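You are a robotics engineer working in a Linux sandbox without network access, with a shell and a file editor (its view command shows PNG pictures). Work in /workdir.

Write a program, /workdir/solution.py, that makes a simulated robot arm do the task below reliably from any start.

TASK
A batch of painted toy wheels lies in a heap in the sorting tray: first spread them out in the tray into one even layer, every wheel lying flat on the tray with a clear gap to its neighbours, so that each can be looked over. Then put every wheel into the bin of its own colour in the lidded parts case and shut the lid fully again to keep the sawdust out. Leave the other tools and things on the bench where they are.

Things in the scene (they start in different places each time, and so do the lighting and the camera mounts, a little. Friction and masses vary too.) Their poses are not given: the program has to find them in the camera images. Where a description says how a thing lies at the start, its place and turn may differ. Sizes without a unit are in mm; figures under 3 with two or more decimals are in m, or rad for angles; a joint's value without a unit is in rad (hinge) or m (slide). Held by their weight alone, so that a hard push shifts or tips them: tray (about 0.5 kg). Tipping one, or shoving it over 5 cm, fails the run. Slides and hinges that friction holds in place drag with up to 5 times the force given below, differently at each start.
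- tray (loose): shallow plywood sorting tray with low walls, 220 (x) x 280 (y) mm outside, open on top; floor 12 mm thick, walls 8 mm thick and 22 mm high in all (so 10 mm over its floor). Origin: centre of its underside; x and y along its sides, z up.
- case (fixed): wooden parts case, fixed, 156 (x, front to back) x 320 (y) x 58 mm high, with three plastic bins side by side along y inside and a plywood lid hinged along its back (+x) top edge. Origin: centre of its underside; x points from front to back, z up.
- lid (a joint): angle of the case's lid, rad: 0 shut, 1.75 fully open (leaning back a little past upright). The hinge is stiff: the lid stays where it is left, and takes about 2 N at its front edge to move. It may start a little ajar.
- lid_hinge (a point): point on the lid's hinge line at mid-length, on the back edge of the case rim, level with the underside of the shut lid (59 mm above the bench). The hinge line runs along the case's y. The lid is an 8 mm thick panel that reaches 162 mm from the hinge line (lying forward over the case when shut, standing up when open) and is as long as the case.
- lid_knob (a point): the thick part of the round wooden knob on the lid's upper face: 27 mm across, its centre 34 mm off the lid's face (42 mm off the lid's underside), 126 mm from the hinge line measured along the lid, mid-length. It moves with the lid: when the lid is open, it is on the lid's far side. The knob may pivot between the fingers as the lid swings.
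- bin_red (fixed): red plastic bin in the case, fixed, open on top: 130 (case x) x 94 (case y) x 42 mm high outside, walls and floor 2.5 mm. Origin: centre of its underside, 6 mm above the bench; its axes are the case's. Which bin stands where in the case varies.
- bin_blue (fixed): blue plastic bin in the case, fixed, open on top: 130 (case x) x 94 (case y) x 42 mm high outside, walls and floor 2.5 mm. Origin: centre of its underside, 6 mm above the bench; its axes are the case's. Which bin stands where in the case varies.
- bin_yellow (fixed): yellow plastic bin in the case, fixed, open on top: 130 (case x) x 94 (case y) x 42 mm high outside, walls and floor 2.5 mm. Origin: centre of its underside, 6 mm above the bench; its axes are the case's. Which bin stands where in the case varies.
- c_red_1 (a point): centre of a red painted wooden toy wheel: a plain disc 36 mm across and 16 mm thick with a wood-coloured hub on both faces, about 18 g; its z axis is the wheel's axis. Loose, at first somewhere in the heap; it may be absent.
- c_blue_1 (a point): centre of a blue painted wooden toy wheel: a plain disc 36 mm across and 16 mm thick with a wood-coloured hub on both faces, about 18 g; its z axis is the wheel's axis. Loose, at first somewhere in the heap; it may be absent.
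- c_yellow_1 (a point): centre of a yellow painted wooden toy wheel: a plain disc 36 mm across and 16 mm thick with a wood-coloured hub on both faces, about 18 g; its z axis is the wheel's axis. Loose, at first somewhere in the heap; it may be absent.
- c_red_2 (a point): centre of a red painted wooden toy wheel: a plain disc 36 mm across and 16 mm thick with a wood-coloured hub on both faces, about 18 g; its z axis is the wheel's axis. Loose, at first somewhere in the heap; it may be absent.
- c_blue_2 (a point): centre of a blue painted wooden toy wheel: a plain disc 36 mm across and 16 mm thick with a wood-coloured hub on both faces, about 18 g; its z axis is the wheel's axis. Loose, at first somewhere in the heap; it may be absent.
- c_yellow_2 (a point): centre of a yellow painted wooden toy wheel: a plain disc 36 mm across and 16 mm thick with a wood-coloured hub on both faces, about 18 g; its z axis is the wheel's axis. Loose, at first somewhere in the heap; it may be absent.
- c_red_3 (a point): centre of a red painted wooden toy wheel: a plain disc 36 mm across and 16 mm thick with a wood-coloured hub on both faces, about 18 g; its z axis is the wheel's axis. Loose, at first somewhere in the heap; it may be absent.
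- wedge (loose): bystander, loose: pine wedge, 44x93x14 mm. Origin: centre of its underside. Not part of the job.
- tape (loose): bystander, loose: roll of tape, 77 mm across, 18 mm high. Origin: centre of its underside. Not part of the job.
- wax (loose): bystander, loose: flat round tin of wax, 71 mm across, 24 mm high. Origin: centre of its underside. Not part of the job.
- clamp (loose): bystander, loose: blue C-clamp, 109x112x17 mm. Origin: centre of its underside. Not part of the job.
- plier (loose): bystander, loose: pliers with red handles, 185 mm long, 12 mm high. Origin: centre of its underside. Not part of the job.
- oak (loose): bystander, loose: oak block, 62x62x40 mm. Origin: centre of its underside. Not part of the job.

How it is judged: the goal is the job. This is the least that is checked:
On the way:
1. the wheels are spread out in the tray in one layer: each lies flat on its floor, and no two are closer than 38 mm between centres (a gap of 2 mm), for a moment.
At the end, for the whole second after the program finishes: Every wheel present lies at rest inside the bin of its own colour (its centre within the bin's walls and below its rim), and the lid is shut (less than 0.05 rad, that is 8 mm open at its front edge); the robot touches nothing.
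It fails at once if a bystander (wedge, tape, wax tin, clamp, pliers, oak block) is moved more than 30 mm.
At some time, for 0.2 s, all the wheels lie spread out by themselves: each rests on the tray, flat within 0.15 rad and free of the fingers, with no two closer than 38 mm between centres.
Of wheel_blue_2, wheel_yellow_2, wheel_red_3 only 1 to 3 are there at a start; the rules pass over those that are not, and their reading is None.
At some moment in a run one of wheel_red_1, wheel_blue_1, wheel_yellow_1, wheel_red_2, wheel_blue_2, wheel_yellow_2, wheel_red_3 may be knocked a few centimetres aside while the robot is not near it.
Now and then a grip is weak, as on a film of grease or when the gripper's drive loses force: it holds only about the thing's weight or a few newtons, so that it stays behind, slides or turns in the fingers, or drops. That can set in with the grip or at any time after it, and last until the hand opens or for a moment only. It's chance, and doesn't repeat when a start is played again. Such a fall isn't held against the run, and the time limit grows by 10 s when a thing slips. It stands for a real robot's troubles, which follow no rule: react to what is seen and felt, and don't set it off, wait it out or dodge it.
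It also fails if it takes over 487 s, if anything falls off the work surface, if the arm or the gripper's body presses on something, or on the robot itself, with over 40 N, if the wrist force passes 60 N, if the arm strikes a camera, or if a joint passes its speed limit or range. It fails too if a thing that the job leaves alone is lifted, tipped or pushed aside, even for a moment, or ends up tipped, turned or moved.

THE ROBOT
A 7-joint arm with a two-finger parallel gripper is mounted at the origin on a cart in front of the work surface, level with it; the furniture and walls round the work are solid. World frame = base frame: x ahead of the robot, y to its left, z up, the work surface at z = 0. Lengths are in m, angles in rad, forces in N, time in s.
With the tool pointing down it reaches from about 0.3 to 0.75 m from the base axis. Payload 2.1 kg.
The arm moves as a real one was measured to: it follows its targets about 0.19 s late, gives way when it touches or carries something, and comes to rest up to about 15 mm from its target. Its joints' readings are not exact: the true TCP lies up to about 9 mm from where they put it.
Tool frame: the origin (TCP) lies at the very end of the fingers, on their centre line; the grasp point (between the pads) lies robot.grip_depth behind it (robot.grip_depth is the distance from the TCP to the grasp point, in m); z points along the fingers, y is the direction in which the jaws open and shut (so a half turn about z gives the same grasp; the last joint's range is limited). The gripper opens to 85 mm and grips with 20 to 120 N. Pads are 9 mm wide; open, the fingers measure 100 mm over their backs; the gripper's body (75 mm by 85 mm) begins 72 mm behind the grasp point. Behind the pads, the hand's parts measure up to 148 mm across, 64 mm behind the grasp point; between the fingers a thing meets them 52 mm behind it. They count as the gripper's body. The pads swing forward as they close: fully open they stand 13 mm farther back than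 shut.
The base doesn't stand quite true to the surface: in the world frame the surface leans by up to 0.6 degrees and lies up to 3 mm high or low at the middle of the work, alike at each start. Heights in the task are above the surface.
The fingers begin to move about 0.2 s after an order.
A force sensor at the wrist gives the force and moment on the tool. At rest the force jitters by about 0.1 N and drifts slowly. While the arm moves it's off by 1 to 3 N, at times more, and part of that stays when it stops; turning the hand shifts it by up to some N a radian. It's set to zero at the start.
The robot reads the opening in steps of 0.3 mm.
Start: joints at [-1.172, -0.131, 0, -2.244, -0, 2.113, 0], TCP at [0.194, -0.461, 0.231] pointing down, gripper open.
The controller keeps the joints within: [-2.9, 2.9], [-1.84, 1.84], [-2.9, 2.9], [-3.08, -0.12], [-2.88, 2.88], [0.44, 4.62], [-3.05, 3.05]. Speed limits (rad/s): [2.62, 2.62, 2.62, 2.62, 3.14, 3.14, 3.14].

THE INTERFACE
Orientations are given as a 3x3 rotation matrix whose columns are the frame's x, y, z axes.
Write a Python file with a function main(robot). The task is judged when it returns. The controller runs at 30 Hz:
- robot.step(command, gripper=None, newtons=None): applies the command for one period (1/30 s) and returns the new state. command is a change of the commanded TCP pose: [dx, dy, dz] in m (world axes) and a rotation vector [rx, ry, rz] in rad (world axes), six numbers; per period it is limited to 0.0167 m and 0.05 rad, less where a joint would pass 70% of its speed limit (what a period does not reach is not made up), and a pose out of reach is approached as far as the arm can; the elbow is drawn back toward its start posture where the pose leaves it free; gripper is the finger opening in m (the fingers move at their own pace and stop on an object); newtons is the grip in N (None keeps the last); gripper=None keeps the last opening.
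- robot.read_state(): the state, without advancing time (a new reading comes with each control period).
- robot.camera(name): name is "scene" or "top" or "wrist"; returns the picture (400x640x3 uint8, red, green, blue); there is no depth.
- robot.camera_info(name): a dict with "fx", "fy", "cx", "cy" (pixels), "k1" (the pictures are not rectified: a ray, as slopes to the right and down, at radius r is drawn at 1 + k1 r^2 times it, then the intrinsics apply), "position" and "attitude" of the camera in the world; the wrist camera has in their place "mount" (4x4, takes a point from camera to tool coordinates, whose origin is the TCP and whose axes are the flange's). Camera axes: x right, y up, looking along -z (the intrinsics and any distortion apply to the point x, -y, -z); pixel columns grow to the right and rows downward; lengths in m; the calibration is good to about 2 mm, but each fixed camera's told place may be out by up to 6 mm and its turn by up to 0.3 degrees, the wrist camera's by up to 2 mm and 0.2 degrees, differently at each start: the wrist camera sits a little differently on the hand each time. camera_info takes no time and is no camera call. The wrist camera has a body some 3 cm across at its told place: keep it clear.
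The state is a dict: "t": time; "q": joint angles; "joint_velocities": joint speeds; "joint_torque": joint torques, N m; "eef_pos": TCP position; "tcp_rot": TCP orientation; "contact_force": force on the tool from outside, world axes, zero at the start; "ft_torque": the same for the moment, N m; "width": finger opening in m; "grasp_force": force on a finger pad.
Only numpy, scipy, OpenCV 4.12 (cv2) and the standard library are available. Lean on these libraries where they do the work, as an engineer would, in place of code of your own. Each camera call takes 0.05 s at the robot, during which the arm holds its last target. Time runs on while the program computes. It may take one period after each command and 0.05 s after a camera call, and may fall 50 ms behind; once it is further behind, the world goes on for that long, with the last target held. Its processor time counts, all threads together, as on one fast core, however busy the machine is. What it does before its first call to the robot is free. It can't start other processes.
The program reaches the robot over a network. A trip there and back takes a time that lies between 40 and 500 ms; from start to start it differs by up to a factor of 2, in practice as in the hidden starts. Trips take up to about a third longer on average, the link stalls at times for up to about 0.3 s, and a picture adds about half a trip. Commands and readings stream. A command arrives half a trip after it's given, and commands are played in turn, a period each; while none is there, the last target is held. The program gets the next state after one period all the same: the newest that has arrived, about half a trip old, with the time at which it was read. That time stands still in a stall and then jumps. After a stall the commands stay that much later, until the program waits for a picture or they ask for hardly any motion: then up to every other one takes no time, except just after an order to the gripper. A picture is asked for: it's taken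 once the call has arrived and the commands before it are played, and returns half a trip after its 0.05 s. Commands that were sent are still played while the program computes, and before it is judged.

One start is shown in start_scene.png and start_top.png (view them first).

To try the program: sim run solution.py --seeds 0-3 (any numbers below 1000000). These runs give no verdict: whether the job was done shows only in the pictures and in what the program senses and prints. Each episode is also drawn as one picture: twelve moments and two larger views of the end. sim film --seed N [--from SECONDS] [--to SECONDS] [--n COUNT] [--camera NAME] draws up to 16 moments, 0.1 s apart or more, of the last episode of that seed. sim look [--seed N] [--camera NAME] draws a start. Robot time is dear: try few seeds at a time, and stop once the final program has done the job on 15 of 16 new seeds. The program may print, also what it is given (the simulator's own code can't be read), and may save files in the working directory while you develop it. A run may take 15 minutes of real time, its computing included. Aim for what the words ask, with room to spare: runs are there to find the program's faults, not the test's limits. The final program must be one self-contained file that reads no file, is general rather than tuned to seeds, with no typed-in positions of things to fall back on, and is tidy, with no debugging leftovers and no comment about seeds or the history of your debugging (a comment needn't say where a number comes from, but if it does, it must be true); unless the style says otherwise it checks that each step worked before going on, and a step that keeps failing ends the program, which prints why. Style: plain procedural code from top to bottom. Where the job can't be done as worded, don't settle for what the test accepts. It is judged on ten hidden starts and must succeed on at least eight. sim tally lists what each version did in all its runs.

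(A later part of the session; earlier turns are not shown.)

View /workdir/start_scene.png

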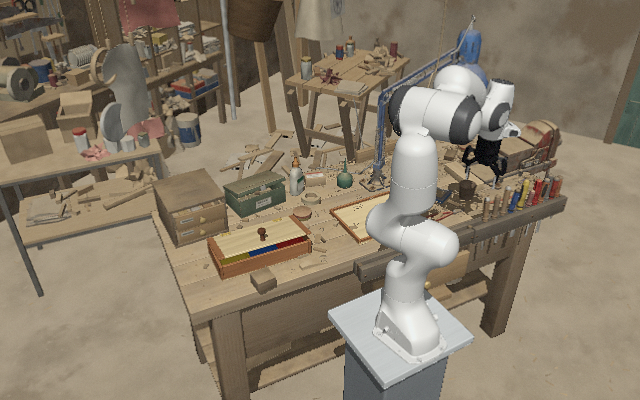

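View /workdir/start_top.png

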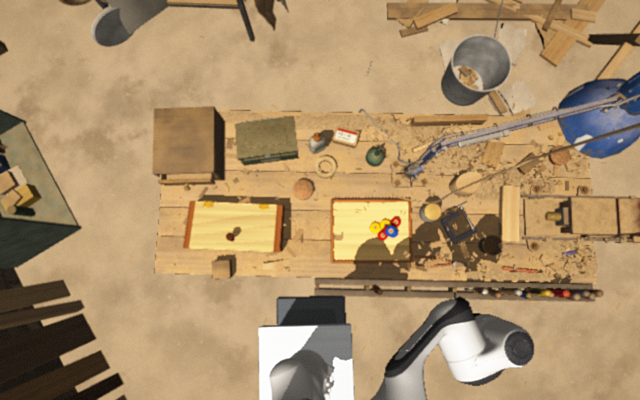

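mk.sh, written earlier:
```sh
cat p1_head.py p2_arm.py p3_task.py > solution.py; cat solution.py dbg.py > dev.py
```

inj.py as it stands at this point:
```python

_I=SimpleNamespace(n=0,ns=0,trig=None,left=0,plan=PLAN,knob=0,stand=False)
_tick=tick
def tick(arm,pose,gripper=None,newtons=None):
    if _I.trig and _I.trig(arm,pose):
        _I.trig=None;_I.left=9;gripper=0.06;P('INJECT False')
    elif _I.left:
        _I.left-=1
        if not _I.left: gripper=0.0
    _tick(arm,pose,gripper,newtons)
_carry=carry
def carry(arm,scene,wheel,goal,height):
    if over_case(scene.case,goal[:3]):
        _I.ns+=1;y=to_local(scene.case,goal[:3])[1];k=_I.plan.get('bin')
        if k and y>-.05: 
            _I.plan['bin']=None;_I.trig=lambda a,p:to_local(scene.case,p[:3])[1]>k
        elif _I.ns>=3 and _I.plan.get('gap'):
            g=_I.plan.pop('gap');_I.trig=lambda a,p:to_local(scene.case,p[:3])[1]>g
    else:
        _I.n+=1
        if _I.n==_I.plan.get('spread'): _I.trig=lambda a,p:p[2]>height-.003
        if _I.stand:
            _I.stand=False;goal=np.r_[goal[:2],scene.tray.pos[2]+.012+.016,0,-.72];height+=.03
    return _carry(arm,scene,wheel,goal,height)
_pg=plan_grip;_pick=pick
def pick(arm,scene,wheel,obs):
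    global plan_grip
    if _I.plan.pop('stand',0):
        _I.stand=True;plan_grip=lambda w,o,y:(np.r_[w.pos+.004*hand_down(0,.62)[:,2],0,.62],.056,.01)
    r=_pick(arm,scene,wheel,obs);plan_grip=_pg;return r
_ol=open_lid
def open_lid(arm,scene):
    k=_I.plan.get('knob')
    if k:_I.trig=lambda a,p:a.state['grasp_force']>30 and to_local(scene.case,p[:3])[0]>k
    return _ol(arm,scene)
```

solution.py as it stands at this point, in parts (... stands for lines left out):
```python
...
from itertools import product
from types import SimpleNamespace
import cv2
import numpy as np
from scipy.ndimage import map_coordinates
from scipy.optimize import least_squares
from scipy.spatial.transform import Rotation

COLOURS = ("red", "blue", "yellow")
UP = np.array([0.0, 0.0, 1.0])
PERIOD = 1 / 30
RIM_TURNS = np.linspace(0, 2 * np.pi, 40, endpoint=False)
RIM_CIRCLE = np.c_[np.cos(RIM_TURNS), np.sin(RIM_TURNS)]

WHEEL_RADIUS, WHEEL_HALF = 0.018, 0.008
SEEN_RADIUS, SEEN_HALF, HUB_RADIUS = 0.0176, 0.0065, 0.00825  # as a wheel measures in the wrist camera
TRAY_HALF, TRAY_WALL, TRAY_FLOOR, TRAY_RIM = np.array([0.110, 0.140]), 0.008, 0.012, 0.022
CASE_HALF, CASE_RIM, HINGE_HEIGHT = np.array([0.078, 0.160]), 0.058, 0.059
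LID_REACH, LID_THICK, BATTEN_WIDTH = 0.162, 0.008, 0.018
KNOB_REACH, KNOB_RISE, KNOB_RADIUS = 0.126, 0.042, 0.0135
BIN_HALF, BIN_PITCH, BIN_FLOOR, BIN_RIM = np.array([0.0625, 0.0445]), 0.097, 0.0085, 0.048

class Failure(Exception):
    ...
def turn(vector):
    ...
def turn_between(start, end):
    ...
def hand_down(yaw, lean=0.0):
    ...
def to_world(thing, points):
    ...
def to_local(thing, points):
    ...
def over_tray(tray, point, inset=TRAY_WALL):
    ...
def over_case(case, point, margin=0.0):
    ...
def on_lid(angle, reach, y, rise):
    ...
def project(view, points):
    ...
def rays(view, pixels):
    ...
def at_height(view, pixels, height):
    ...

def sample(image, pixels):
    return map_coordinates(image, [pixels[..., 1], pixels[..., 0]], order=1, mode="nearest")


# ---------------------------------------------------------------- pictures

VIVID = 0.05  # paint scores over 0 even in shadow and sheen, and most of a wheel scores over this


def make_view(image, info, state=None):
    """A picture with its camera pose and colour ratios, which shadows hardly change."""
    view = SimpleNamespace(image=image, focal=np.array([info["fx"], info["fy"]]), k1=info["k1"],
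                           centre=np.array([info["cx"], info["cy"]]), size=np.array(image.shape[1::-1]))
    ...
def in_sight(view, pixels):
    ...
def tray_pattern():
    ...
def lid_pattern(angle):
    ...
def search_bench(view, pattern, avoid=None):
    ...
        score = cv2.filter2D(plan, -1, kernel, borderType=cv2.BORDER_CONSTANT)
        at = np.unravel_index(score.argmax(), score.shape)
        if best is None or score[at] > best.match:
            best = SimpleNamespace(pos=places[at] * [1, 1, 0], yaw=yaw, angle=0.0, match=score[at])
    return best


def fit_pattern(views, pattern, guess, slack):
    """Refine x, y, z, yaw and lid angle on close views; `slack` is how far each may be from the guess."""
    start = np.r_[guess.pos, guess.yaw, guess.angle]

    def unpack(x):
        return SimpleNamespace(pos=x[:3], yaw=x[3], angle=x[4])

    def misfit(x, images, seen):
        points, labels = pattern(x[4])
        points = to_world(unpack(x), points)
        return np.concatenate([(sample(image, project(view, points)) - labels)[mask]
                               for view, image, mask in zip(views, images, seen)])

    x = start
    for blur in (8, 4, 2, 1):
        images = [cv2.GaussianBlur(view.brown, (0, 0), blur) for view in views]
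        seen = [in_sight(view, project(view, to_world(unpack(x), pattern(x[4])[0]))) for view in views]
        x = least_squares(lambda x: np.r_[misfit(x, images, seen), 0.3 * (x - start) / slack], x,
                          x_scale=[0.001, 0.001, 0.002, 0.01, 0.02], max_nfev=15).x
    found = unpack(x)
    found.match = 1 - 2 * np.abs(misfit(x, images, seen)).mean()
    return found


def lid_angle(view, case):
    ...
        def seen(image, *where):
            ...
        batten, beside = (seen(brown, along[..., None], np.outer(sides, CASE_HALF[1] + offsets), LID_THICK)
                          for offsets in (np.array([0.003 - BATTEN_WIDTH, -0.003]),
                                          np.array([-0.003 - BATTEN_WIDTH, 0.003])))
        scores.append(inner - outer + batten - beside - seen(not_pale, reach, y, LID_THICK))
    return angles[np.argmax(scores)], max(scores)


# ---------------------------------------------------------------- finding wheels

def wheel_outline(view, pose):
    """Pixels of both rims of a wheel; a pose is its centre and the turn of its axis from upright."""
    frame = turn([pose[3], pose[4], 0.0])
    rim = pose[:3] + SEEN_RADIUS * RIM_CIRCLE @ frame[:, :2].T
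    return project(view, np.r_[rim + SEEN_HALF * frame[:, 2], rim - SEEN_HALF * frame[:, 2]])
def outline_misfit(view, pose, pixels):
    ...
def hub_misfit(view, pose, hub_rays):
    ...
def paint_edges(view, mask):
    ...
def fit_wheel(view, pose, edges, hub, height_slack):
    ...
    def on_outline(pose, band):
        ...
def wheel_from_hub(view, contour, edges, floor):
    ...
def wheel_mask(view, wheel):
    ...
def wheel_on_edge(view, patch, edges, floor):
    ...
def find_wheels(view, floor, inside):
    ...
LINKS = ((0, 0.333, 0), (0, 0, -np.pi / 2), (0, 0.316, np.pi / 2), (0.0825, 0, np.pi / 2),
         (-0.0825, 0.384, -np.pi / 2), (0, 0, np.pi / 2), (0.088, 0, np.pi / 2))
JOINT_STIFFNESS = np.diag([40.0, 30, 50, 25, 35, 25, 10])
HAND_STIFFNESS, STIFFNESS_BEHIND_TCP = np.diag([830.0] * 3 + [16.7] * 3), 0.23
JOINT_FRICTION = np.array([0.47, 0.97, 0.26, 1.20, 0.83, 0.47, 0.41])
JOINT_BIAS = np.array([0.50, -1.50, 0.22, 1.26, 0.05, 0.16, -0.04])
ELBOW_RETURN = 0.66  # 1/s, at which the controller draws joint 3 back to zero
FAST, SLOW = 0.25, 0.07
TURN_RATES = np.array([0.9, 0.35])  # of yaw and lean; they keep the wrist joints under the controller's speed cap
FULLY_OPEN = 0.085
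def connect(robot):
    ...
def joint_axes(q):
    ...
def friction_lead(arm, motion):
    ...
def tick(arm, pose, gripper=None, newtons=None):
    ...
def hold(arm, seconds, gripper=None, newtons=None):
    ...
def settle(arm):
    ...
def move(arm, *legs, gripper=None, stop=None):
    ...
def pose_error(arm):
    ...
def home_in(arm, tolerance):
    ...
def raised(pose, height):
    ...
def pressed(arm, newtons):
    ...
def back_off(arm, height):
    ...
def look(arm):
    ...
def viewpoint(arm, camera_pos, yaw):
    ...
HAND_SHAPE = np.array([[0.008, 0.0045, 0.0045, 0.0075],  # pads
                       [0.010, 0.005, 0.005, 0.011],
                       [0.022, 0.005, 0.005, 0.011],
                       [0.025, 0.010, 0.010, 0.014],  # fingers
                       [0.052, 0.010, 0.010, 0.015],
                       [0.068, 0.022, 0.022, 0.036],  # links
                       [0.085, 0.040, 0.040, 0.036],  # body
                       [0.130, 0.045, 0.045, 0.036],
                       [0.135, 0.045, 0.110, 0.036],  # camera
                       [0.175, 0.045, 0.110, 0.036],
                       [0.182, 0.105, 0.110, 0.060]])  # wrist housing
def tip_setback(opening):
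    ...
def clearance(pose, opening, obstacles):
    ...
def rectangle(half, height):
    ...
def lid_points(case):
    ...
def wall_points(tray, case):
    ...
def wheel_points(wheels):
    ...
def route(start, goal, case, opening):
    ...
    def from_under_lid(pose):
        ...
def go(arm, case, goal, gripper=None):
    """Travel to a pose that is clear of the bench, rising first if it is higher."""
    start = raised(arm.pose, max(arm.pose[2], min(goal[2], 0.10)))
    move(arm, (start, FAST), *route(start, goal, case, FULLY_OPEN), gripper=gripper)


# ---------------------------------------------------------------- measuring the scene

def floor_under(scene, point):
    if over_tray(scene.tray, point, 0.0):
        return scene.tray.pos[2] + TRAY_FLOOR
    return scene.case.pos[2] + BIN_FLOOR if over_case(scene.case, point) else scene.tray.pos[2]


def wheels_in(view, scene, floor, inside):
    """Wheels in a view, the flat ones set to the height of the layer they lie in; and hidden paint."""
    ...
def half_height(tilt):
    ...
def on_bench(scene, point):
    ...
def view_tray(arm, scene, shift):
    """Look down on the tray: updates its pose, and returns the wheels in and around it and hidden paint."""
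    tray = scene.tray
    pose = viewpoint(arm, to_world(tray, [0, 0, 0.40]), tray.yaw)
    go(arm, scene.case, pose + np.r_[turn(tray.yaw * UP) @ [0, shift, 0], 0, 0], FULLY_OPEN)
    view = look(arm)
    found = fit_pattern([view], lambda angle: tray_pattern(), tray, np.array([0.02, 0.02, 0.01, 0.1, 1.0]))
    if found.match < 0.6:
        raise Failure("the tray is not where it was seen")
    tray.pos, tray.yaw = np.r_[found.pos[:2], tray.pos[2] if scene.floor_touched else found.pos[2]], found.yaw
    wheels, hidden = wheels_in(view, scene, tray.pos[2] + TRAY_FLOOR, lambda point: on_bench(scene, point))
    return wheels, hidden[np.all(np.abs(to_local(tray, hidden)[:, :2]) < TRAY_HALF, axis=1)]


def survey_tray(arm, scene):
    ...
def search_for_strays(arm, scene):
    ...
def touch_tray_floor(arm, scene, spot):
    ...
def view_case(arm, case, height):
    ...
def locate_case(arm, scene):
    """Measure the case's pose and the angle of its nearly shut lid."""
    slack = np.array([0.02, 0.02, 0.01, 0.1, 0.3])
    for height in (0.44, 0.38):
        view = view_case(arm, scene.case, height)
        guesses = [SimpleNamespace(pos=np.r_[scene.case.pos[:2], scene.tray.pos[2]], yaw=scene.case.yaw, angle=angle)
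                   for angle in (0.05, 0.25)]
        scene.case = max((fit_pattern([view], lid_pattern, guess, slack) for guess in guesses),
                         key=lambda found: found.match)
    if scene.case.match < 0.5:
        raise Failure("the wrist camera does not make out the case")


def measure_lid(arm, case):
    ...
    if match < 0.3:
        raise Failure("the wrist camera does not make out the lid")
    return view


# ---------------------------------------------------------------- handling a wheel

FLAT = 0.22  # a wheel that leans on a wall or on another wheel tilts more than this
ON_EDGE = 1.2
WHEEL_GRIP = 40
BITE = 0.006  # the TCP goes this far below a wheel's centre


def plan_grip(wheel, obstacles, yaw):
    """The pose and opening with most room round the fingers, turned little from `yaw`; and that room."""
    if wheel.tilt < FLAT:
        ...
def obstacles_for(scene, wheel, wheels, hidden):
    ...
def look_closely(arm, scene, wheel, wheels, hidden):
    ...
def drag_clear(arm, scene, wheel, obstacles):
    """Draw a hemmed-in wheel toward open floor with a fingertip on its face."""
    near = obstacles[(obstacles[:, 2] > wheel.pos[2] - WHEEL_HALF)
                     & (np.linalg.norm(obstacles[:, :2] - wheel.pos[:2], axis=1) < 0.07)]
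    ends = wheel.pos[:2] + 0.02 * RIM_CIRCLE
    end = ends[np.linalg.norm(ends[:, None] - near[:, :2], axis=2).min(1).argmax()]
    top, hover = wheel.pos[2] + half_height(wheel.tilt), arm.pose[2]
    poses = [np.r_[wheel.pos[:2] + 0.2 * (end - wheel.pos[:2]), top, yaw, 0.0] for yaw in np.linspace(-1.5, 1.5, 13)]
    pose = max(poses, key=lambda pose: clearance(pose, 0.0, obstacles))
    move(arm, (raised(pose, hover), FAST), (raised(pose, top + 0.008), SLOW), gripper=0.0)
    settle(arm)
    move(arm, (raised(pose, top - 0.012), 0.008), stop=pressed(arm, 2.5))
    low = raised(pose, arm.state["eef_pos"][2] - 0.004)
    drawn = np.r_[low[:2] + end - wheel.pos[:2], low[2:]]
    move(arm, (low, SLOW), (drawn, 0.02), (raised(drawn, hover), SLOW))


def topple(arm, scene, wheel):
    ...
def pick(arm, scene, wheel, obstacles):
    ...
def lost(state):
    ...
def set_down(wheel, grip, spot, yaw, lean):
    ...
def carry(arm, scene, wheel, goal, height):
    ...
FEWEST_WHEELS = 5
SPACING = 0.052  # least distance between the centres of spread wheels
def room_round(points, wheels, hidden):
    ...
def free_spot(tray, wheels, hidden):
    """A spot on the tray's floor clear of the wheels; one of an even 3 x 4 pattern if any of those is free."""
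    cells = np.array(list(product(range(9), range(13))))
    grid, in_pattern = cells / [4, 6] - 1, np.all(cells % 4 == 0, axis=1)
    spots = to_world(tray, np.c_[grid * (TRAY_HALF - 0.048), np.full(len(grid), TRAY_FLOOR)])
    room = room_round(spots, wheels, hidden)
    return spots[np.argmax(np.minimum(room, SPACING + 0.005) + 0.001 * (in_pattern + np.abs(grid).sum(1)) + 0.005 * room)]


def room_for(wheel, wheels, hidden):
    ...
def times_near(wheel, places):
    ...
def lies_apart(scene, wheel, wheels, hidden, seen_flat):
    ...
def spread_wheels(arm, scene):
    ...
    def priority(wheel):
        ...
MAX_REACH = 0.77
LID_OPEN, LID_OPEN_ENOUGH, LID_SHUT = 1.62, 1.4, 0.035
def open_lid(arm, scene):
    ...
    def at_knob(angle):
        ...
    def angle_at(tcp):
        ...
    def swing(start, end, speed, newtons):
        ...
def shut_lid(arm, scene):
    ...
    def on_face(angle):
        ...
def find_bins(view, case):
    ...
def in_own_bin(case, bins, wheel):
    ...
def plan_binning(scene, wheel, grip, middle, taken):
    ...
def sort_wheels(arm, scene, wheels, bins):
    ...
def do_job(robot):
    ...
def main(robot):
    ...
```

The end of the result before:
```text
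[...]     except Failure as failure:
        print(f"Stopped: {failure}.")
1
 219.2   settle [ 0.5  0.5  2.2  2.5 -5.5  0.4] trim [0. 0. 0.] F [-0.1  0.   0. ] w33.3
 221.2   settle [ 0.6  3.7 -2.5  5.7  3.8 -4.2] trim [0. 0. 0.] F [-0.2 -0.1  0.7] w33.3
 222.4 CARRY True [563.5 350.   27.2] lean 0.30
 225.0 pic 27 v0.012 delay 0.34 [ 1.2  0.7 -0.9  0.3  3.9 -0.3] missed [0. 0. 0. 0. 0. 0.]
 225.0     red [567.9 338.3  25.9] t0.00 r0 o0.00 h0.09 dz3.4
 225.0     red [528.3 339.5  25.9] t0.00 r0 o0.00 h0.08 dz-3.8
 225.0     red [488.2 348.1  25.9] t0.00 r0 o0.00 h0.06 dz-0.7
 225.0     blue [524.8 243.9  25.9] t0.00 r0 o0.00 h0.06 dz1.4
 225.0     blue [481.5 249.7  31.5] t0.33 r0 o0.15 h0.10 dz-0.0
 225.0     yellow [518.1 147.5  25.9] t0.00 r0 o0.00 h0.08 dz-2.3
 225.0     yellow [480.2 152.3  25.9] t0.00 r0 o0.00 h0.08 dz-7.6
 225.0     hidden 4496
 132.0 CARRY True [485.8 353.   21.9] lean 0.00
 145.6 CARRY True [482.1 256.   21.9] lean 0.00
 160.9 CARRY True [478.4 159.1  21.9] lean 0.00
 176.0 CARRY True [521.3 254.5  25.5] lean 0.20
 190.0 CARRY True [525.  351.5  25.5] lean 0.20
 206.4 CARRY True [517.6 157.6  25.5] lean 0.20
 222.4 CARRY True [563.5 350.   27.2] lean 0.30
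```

```bash
cd /workdir; python3 - <<'E'
s=open('p1_head.py').read()
a=s.index("def fit_pattern");b=s.index("# ---------------------------------------------------------------- finding wheels")
s=s[:a]+'''def fit_pattern(view, pattern, guess):
    """Refine a guess of x, y, z, yaw and lid angle on a wrist view; `pattern` takes the lid angle."""
    start, slack = np.r_[guess.pos, guess.yaw, guess.angle], np.array([0.02, 0.02, 0.01, 0.1, 0.3])

    def unpack(x):
        return SimpleNamespace(pos=x[:3], yaw=x[3], angle=x[4])

    def misfit(x):
        points, labels = pattern(x[4])
        return (sample(brown, project(view, to_world(unpack(x), points))) - labels)[visible]

    best = start
    for blur in (8, 4, 2, 1):
        brown = cv2.GaussianBlur(view.brown, (0, 0), blur)
        visible = in_sight(view, project(view, to_world(unpack(best), pattern(best[4])[0])))
        best = least_squares(lambda x: np.r_[misfit(x), 0.3 * (x - start) / slack], best,
                             x_scale=[0.001, 0.001, 0.002, 0.01, 0.02], max_nfev=15).x
    found = unpack(best)
    found.match = 1 - 2 * np.abs(misfit(best)).mean()
    return found


def lid_angle(view, case):
    """The angle at which the lid's knob, battens and pale panel best match the view, and how well."""
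    painted = (np.max(list(view.paint.values()), axis=0) > VIVID).astype(np.float32)
    brown = cv2.GaussianBlur(view.brown * (1 - painted), (0, 0), 1.5)
    not_pale = cv2.GaussianBlur(np.maximum(view.brown, painted), (0, 0), 1.5)
    reach = np.linspace(0.06, LID_REACH - 0.005, 10)[:, None]

    def on_strips(image, angle, offsets):
        points = on_lid(angle, reach, np.r_[offsets, np.negative(offsets)], LID_THICK)
        return sample(image, project(view, to_world(case, points))).mean()

    def round_knob(angle, radius):
        knob = to_world(case, on_lid(angle, KNOB_REACH, 0.0, KNOB_RISE))
        return sample(brown, project(view, knob + radius * RIM_CIRCLE @ view.rot[:, :2].T)).mean()

    inner, outer, gap = CASE_HALF[1] - BATTEN_WIDTH, CASE_HALF[1], 0.003
    angles = np.arange(-0.06, 1.8, 0.005)
    scores = [round_knob(angle, 0.7 * KNOB_RADIUS) - round_knob(angle, 1.25 * KNOB_RADIUS)
              + on_strips(brown, angle, [inner + gap, outer - gap])
              - on_strips(brown, angle, [inner - gap, outer + gap])
              - on_strips(not_pale, angle, [0.04, 0.08, 0.12]) for angle in angles]
    return angles[np.argmax(scores)], max(scores)


'''+s[b:]
s=s.replace("VIVID = 0.05  # paint scores over 0 even in shadow and sheen, and most of a wheel scores over this","VIVID = 0.05  # paint scores over 0 even in shadow and sheen; a wheel's best part scores over this")
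s=s.replace("WHEEL_RADIUS, WHEEL_HALF = 0.018, 0.008\n","# Sizes of the things; a HALF is a half extent, a FLOOR or RIM a height over the bench.\nWHEEL_RADIUS, WHEEL_HALF = 0.018, 0.008\n")
open('p1_head.py','w').write(s)
s=open('p3_task.py').read()
s=s.replace("fit_pattern([view], lambda angle: tray_pattern(), tray, np.array([0.02, 0.02, 0.01, 0.1, 1.0]))","fit_pattern(view, lambda angle: tray_pattern(), tray)").replace("fit_pattern([view], lid_pattern, guess, slack)","fit_pattern(view, lid_pattern, guess)").replace("    slack = np.array([0.02, 0.02, 0.01, 0.1, 0.3])\n","")
s=s.replace("""    return spots[np.argmax(np.minimum(room, SPACING + 0.005) + 0.001 * (in_pattern + np.abs(grid).sum(1)) + 0.005 * room)]""","""    preference = 0.001 * (in_pattern + np.abs(grid).sum(1)) + 0.005 * room
    return spots[np.argmax(np.minimum(room, SPACING + 0.005) + preference)]""")
s=s.replace("axis=2).min(1).argmax()]","axis=2).min(1, initial=1.0).argmax()]")
blk=s[s.index("FLAT = 0.22"):s.index("ON_EDGE = 1.2")];s=s.replace(blk,"").replace("def floor_under",blk+"\n\ndef floor_under")
s=s.replace("ON_EDGE = 1.2\n","ON_EDGE = 1.2  # a wheel that tilts more than this stands on its tread\n")
open('p3_task.py','w').write(s)
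E
sh mk.sh; cat > injC.py <<'E'

_I=SimpleNamespace(n=0,ns=0)
_carry=carry
def carry(arm,scene,wheel,goal,height):
    c=scene.case
    if over_case(c,goal[:3]):
        _I.ns+=1;y=to_local(c,goal[:3])[1]
        if _I.ns<=2:
            yy=-.097 if y>-.05 else .097
            goal=set_down(wheel,arm.pose,to_world(c,[-.042,yy+.02,.045] if _I.ns==1 else [.042,yy-.02,.05]),c.yaw,0 if _I.ns==1 else .3);P('INJECT False')
            _carry(arm,scene,wheel,goal,height+.02);return False
    else:
        _I.n+=1
        if _I.n==1:_I.first=goal.copy()
        if _I.n==2:
            goal=_I.first+np.r_[to_world(scene.tray,[0,0,0])[:2]-_I.first[:2],0,0,0]*.225+[0,0,.017,0,0];P('INJECT False')
    return _carry(arm,scene,wheel,goal,height)
E
cat dev.py injC.py > devC.py; sim run devC.py --seeds 77; sed -n '/^def wheel_from_hub/,/^def pick/p' solution.py | sed -n '14,330p'
```

```text
seed 77: ran (358.77 s, 6.84 s of it while the program computed)
  peaks (forces smoothed over 0.04 s; joint_speed as a share of its limit): {'wrist_N': 21.19, 'joint_speed': 0.47}
  printed:
    A red wheel slipped from the fingers; looking for it again.
    7 wheels lie spread out in the tray.
    Stopped: the wheels could not all be put into their bins.
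    F>6 at [9, 12, 27, 90, 117, 153, 156, 159, 216, 243, 261, 264, 267, 270, 282, 285, 288, 291, 303, 306, 309, 312, 321, 324, 327, 330, 342, 345, 348, 351]
    key 389711 picks 17 ['39.9 INJECT False', '54.7 CARRY False [565.    5.1  22.2] lean 0.00', '139.8 STRAYS 0', '162.5 LID 1.480', '170.6 INJECT False', '196.0 DRAG', '196.0 PICK False red [498.4 417.9  27.8] t0.00 r0 o0.65 h0.14 dz1.2 yaw 1.50 room -8.8', '215.3 DRAG', '215.3 PICK False red [510.8 411.5  27.8] t0.00 r0 o0.85 h0.16 dz-0.5 yaw 1.50 room -4.1', '225.9 GONE', '242.3 INJECT False', '269.3 DRAG', '269.3 PICK False red [568.9 377.4  27.8] t0.00 r0 o0.80 h0.18 dz0.0 yaw 1.50 room -11.5', '289.8 DRAG', '289.8 PICK False red [568.9 377.3  27.8] t0.00 r0 o0.80 h0.14 dz-0.0 yaw 1.50 room -11.4', '310.0 DRAG', '310.0 PICK False red [568.9 377.4  27.8] t0.00 r0 o0.80 h0.16 dz-0.1 yaw 1.50 room -11.5', '330.1 DRAG', '330.1 PICK False red [568.9 377.4  27.8] t0.00 r0 o0.80 h0.16 dz-0.2 yaw 1.50 room -11.5', '350.2 DRAG', '350.2 PICK False red [568.9 377.4  27.8] t0.00 r0 o0.80 h0.16 dz-0.2 yaw 1.50 room -11.5']
seed 77 drawn, picture: /workdir/pics/film_34_77.png
1 run
    best = None
    for tilt in np.r_[[[0.0, 0.0]], 0.6 * RIM_CIRCLE[::10], 1.2 * RIM_CIRCLE[::5]]:
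        pose = np.r_[face - WHEEL_HALF * turn([*tilt, 0.0])[:, 2], tilt]
        if np.abs(hub_misfit(view, pose, rays(view, hub))).mean() > 0.16 * length:
            continue
        wheel = fit_wheel(view, pose, edges, hub, 0.03)
        if wheel.hub_error < 0.5 and (best is None or wheel.outline > best.outline + 0.15):
            best = wheel
        if best is not None and (best.outline > 0.6 or best.hub_error < 0.25 and best.tilt < 0.4):
            break
    return best


def wheel_mask(view, wheel):
    hull = cv2.convexHull(np.round(wheel_outline(view, wheel.pose)).astype(np.int32))
    return cv2.fillConvexPoly(np.zeros(view.size[::-1], np.uint8), hull, 1) > 0


def wheel_on_edge(view, patch, edges, floor):
    """The wheel standing on its tread that makes this patch of paint, or None."""
    centre = at_height(view, np.argwhere(patch).mean(0)[::-1], floor + WHEEL_RADIUS)
    fits = [fit_wheel(view, np.r_[centre, tilt], edges, np.empty((0, 2)), 0.001)
            for tilt in np.pi / 2 * RIM_CIRCLE[:20:3]]
    wheel = max(fits, key=lambda wheel: wheel.outline)
    covered = wheel_mask(view, wheel)
    overlap = (covered & patch).sum() / (covered | patch).sum()
    return wheel if wheel.outline > 0.7 and wheel.tilt > 1.1 and overlap > 0.78 else None


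def find_wheels(view, floor, inside):
    """Wheels in a region, and points of paint there that belong to wheels too hidden to measure."""
    wheels, hidden = [], [np.empty((0, 3))]
    wheel_area = np.pi * (WHEEL_RADIUS * view.focal[0] / (view.pos[2] - floor)) ** 2
    dark = ((np.max(view.channels, axis=0) < 54) & (np.max(list(view.paint.values()), axis=0) <= 0)).astype(np.uint8)
    for colour, paint in view.paint.items():
        mask = cv2.medianBlur((paint > 0).astype(np.uint8), 3)
        for _ in range(3):  # an unlit tread is too dark to show its colour
            mask |= cv2.dilate(mask, np.ones((3, 3), np.uint8)) & dark
        edges = paint_edges(view, mask)
        contours, nesting = cv2.findContours(mask, cv2.RETR_CCOMP, cv2.CHAIN_APPROX_NONE)
        for index, contour in enumerate(contours):
            if nesting[0, index, 3] < 0 or not 0.05 < cv2.contourArea(contour) / wheel_area < 0.6:
                continue
            if inside(at_height(view, contour[:, 0].mean(0), floor + 2 * WHEEL_HALF)):
                wheel = wheel_from_hub(view, contour, edges, floor)
                if wheel is not None and np.percentile(paint[wheel_mask(view, wheel)], 80) > VIVID:
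                    wheel.colour = colour
                    wheels.append(wheel)
                    mask[wheel_mask(view, wheel)] = 0
        mask = cv2.morphologyEx(mask, cv2.MORPH_OPEN, np.ones((5, 5), np.uint8))
        count, patches, stats, centres = cv2.connectedComponentsWithStats(mask)
        for index in range(1, count):
            share = stats[index, cv2.CC_STAT_AREA] / wheel_area
            if share < 0.08 or not inside(at_height(view, centres[index], floor + 2 * WHEEL_HALF)):
                continue
            patch = patches == index
            if np.percentile(paint[patch], 80) < VIVID:
                continue
            wheel = wheel_on_edge(view, patch, edges, floor) if 0.4 < share < 1.3 else None
            if wheel is not None:
                wheel.colour = colour
                wheels.append(wheel)
            else:
                pixels = np.argwhere(patch)[::7, ::-1]
                hidden.append(at_height(view, pixels, floor + 2 * WHEEL_HALF))
    return wheels, np.concatenate(hidden)


# ---------------------------------------------------------------- moving the arm
# A pose is (x, y, z, yaw, lean) of the TCP.

# Link offsets (a, d, alpha) of the arm, and a joint friction model fitted to its resting errors.
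LINKS = ((0, 0.333, 0), (0, 0, -np.pi / 2), (0, 0.316, np.pi / 2), (0.0825, 0, np.pi / 2),
         (-0.0825, 0.384, -np.pi / 2), (0, 0, np.pi / 2), (0.088, 0, np.pi / 2))
JOINT_STIFFNESS = np.diag([40.0, 30, 50, 25, 35, 25, 10])
HAND_STIFFNESS, STIFFNESS_BEHIND_TCP = np.diag([830.0] * 3 + [16.7] * 3), 0.23
JOINT_FRICTION = np.array([0.47, 0.97, 0.26, 1.20, 0.83, 0.47, 0.41])
JOINT_BIAS = np.array([0.50, -1.50, 0.22, 1.26, 0.05, 0.16, -0.04])
ELBOW_RETURN = 0.66  # 1/s, at which the controller draws joint 3 back to zero
FAST, SLOW = 0.25, 0.07
TURN_RATES = np.array([0.9, 0.35])  # of yaw and lean; they keep the wrist joints under the controller's speed cap
FULLY_OPEN = 0.085


def connect(robot):
    state = robot.read_state()
    x_axis = state["tcp_rot"][:, 0]
    return SimpleNamespace(robot=robot, state=state, wrist=robot.camera_info("wrist"), delay=0.5,
                           pose=np.r_[state["eef_pos"], np.arctan2(x_axis[1], x_axis[0]), 0.0],
                           sent_pos=state["eef_pos"], sent_rot=state["tcp_rot"],
                           sliding=np.zeros(7), lead=np.zeros(6), trim=np.zeros(6), missed=np.zeros(6))


def joint_axes(q):
    frame, axes, origins = np.eye(4), [], []
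    for (a, d, alpha), angle in zip(LINKS, q):
        c, s, ca, sa = np.cos(angle), np.sin(angle), np.cos(alpha), np.sin(alpha)
        frame = frame @ [[c, -s, 0, a], [s * ca, c * ca, -sa, -d * sa], [s * sa, c * sa, ca, d * ca], [0, 0, 0, 1]]
        axes.append(frame[:3, 2])
        origins.append(frame[:3, 3])
    return np.array(axes), np.array(origins)


def friction_lead(arm, motion):
    """How far the command must lead the TCP to overcome the joints' friction in this motion."""
    axes, origins = joint_axes(arm.state["q"])
    tcp = arm.state["eef_pos"]
    at_tcp, at_wrist = (np.r_[np.cross(axes, point - origins).T, axes.T]
                        for point in (tcp, tcp - STIFFNESS_BEHIND_TCP * axes[-1]))
    swivel, elbow = np.linalg.svd(at_tcp)[2][-1], arm.state["q"][2]
    drift = -ELBOW_RETURN * PERIOD * swivel * swivel[2] * (elbow - np.clip(elbow, -0.025, 0.025))
    arm.sliding = np.clip(arm.sliding + (np.linalg.pinv(at_tcp) @ motion + drift) / 0.003, -1, 1)
    stiffness = JOINT_STIFFNESS + at_wrist.T @ HAND_STIFFNESS @ at_wrist
    return at_tcp @ np.linalg.solve(stiffness, JOINT_FRICTION * arm.sliding + JOINT_BIAS)


def tick(arm, pose, gripper=None, newtons=None):
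    """Aim the TCP at a pose for one period."""
    rot = hand_down(*pose[3:])
    motion = np.r_[pose[:3] - arm.pose[:3], turn_between(hand_down(*arm.pose[3:]), rot)]
    change = friction_lead(arm, motion) + arm.trim + arm.missed - arm.lead
    arm.lead = arm.lead + change / max(1, np.linalg.norm(change[:3]) / 0.002, np.linalg.norm(change[3:]) / 0.008)
    pos, rot = pose[:3] + arm.lead[:3], turn(arm.lead[3:]) @ rot
    arm.state = arm.robot.step(np.r_[pos - arm.sent_pos, turn_between(arm.sent_rot, rot)], gripper, newtons)
    arm.pose, arm.sent_pos, arm.sent_rot = np.array(pose), pos, rot


def hold(arm, seconds, gripper=None, newtons=None):
    tick(arm, arm.pose, gripper, newtons)
    for _ in range(round(seconds / PERIOD) - 1):
        tick(arm, arm.pose)


def settle(arm):
    """Wait until the readings show the arm at rest after the last command."""
    until = arm.state["t"] + arm.delay + 0.3
    for _ in range(90):
        tick(arm, arm.pose)
        if arm.state["t"] > until and np.abs(arm.state["joint_velocities"]).max() < 0.04:
            return


def move(arm, *legs, gripper=None, stop=None):
    """Run smoothly through (pose, speed) legs. Returns False if `stop(state)` cut the move short."""
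    corners = np.array([arm.pose] + [pose for pose, _ in legs])
    steps = np.diff(corners, axis=0)
    durations = np.maximum(np.linalg.norm(steps[:, :3], axis=1) / [speed for _, speed in legs],
                           np.linalg.norm(steps[:, 3:] / TURN_RATES, axis=1))
    if np.linalg.norm(steps[:, :2], axis=1).sum() > 0.05:
        arm.trim = np.zeros(6)  # a trim holds only near the place where it was found
    times = np.r_[0, np.cumsum(durations + 1e-6)]
    window = np.hanning(13) / np.hanning(13).sum()
    clock = np.arange(-10, times[-1] / PERIOD + 12) * PERIOD
    path = np.array([np.convolve(np.interp(clock, times, axis), window, "valid") for axis in corners.T]).T
    for pose in path:
        tick(arm, pose, gripper)
        gripper = None
        if stop is not None and stop(arm.state):
            return False
    return True


def pose_error(arm):
    return np.r_[arm.pose[:3] - arm.state["eef_pos"], turn_between(arm.state["tcp_rot"], hand_down(*arm.pose[3:]))]


def home_in(arm, tolerance):
    """In free air: settle, and trim the command until the readings agree with the aim."""
    settle(arm)
    for _ in range(3):
        error = pose_error(arm)
        if np.linalg.norm(error[:3]) < tolerance:
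            return
        arm.trim = arm.trim + 0.9 * error * np.repeat([1, 0], 3)
        settle(arm)


def raised(pose, height):
    return np.r_[pose[:2], height, pose[3:]]


def pressed(arm, newtons):
    """A test of whether the hand has met a force this much above the present one."""
    before = arm.state["contact_force"]
    return lambda state: np.linalg.norm(state["contact_force"] - before) > newtons


def back_off(arm, height):
    move(arm, (np.r_[arm.state["eef_pos"], arm.pose[3:]], FAST), (raised(arm.pose, height), 2 * SLOW))


def look(arm):
    """A wrist camera view, taken with the arm at rest."""
    hold(arm, 0.55)
    for _ in range(3):
        asked = arm.state["t"]
        image = arm.robot.camera("wrist")
        tick(arm, arm.pose)
        arm.delay += 0.3 * ((arm.state["t"] - asked) / 1.5 - arm.delay)  # a picture takes 1.5 network trips
        if np.abs(arm.state["joint_velocities"]).max() < 0.06:
            break
    error = pose_error(arm)
    if np.linalg.norm(error[:3]) > 0.006 or np.linalg.norm(error[3:]) > 0.035:
        arm.missed = arm.missed + 0.8 * error  # more than friction explains: the controller dropped some motion
    return make_view(image, arm.wrist, arm.state)


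def viewpoint(arm, camera_pos, yaw):
    """The pose that puts the camera here, with what lies below it in the middle of its free field."""
    lean = -0.125
    return np.r_[camera_pos - hand_down(yaw, lean) @ arm.wrist["mount"][:3, 3], yaw, lean]


# ---------------------------------------------------------------- keeping clear of things

# Height over the fingertips; extent there to +x, to -x, and outward from a pad's face.
HAND_SHAPE = np.array([[0.008, 0.0045, 0.0045, 0.0075],  # pads
                       [0.010, 0.005, 0.005, 0.011],
                       [0.022, 0.005, 0.005, 0.011],
                       [0.025, 0.010, 0.010, 0.014],  # fingers
                       [0.052, 0.010, 0.010, 0.015],
                       [0.068, 0.022, 0.022, 0.036],  # links
                       [0.085, 0.040, 0.040, 0.036],  # body
                       [0.130, 0.045, 0.045, 0.036],
                       [0.135, 0.045, 0.110, 0.036],  # camera
                       [0.175, 0.045, 0.110, 0.036],
                       [0.182, 0.105, 0.110, 0.060]])  # wrist housing


def tip_setback(opening):
    return 0.013 * (opening / FULLY_OPEN) ** 2.3


def clearance(pose, opening, obstacles):
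    """Least sideways gap between the hand, as it comes down to a pose, and the obstacle points."""
    local = (obstacles - pose[:3]) @ hand_down(*pose[3:])
    height = -local[:, 2] - tip_setback(opening)
    local, height = local[height > -0.002], height[height > -0.002]
    levels, fronts, backs, sides = HAND_SHAPE.T
    front, back = np.interp(height, levels, fronts), np.interp(height, levels, backs)
    side = opening / 2 + np.interp(height, levels, sides)
    dx, dy = np.maximum(local[:, 0] - front, -local[:, 0] - back), np.abs(local[:, 1]) - side
    gaps = np.hypot(np.maximum(dx, 0), np.maximum(dy, 0)) + np.minimum(np.maximum(dx, dy), 0)
    return gaps.min(initial=1.0)


def rectangle(half, height):
    corners = np.array([[1, 1], [1, -1], [-1, -1], [-1, 1], [1, 1]]) * half
    sides = [np.linspace(a, b, int(np.abs(b - a).max() / 0.004)) for a, b in zip(corners, corners[1:])]
    return np.pad(np.concatenate(sides), ((0, 0), (0, 1)), constant_values=height)


def lid_points(case):
    reach, y, _ = rectangle([LID_REACH / 2, CASE_HALF[1]], 0).T
    return to_world(case, on_lid(case.angle, reach + LID_REACH / 2, y, LID_THICK / 2))


def wall_points(tray, case):
    tray_walls = [rectangle(TRAY_HALF - inset, TRAY_RIM) for inset in (0, TRAY_WALL)]
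    case_walls = [rectangle(CASE_HALF - inset, CASE_RIM) for inset in (0, 0.009)]
    bin_walls = [rectangle(BIN_HALF, BIN_RIM) + [0, y, 0] for y in (-BIN_PITCH, 0, BIN_PITCH)]
    return np.r_[to_world(tray, np.concatenate(tray_walls)),
                 to_world(case, np.concatenate(case_walls + bin_walls)), lid_points(case)]


def wheel_points(wheels):
    points = [np.empty((0, 3))]
    for wheel in wheels:
        frame = turn([*wheel.pose[3:], 0.0])
        rim = wheel.pos + WHEEL_RADIUS * RIM_CIRCLE @ frame[:, :2].T
        points += [rim + WHEEL_HALF * wheel.axis, rim - WHEEL_HALF * wheel.axis]
    return np.concatenate(points)


def route(start, goal, case, opening):
    """Fast legs from start to goal: straight if that clears the lid, else round its end or over it."""
    lid = lid_points(case)
    needed = min(0.02, clearance(start, opening, lid), clearance(goal, opening, lid)) - 0.002
    gate = raised((start + goal) / 2, max(start[2], goal[2]))
    gate[:2] = to_world(case, [-0.03, -np.copysign(CASE_HALF[1] + 0.08, case.pos[1]), 0])[:2]
    over = max(lid[:, 2].max() + 0.035, gate[2])

    def from_under_lid(pose):
        x, y, z = to_local(case, pose[:3])
        under = over_case(case, pose[:3]) and pose[2] < lid[:, 2].max()
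        return np.r_[to_world(case, [min(x, -0.02), y, z]), pose[3:]] if under else pose

    first, last = from_under_lid(start), from_under_lid(goal)
    for stops in ([goal], [gate, goal], [first, raised(first, over), raised(last, over), last, goal]):
        corners = [start] + stops
        if all(clearance(pose, opening, lid) >= needed
               for a, b in zip(corners, stops) for pose in np.linspace(a, b, 14)):
            break
    return [(stop, FAST) for stop in stops]


def go(arm, case, goal, gripper=None):
    """Travel to a pose that is clear of the bench, rising first if it is higher."""
    start = raised(arm.pose, max(arm.pose[2], min(goal[2], 0.10)))
    move(arm, (start, FAST), *route(start, goal, case, FULLY_OPEN), gripper=gripper)


# ---------------------------------------------------------------- measuring the scene

FLAT = 0.22  # a wheel that leans on a wall or on another wheel tilts more than this


def floor_under(scene, point):
    if over_tray(scene.tray, point, 0.0):
        return scene.tray.pos[2] + TRAY_FLOOR
    return scene.case.pos[2] + BIN_FLOOR if over_case(scene.case, point) else scene.tray.pos[2]


def wheels_in(view, scene, floor, inside):
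    """Wheels in a view, the flat ones set to the height of the layer they lie in; and hidden paint."""
    wheels, hidden = find_wheels(view, floor, inside)
    for wheel in wheels:
```

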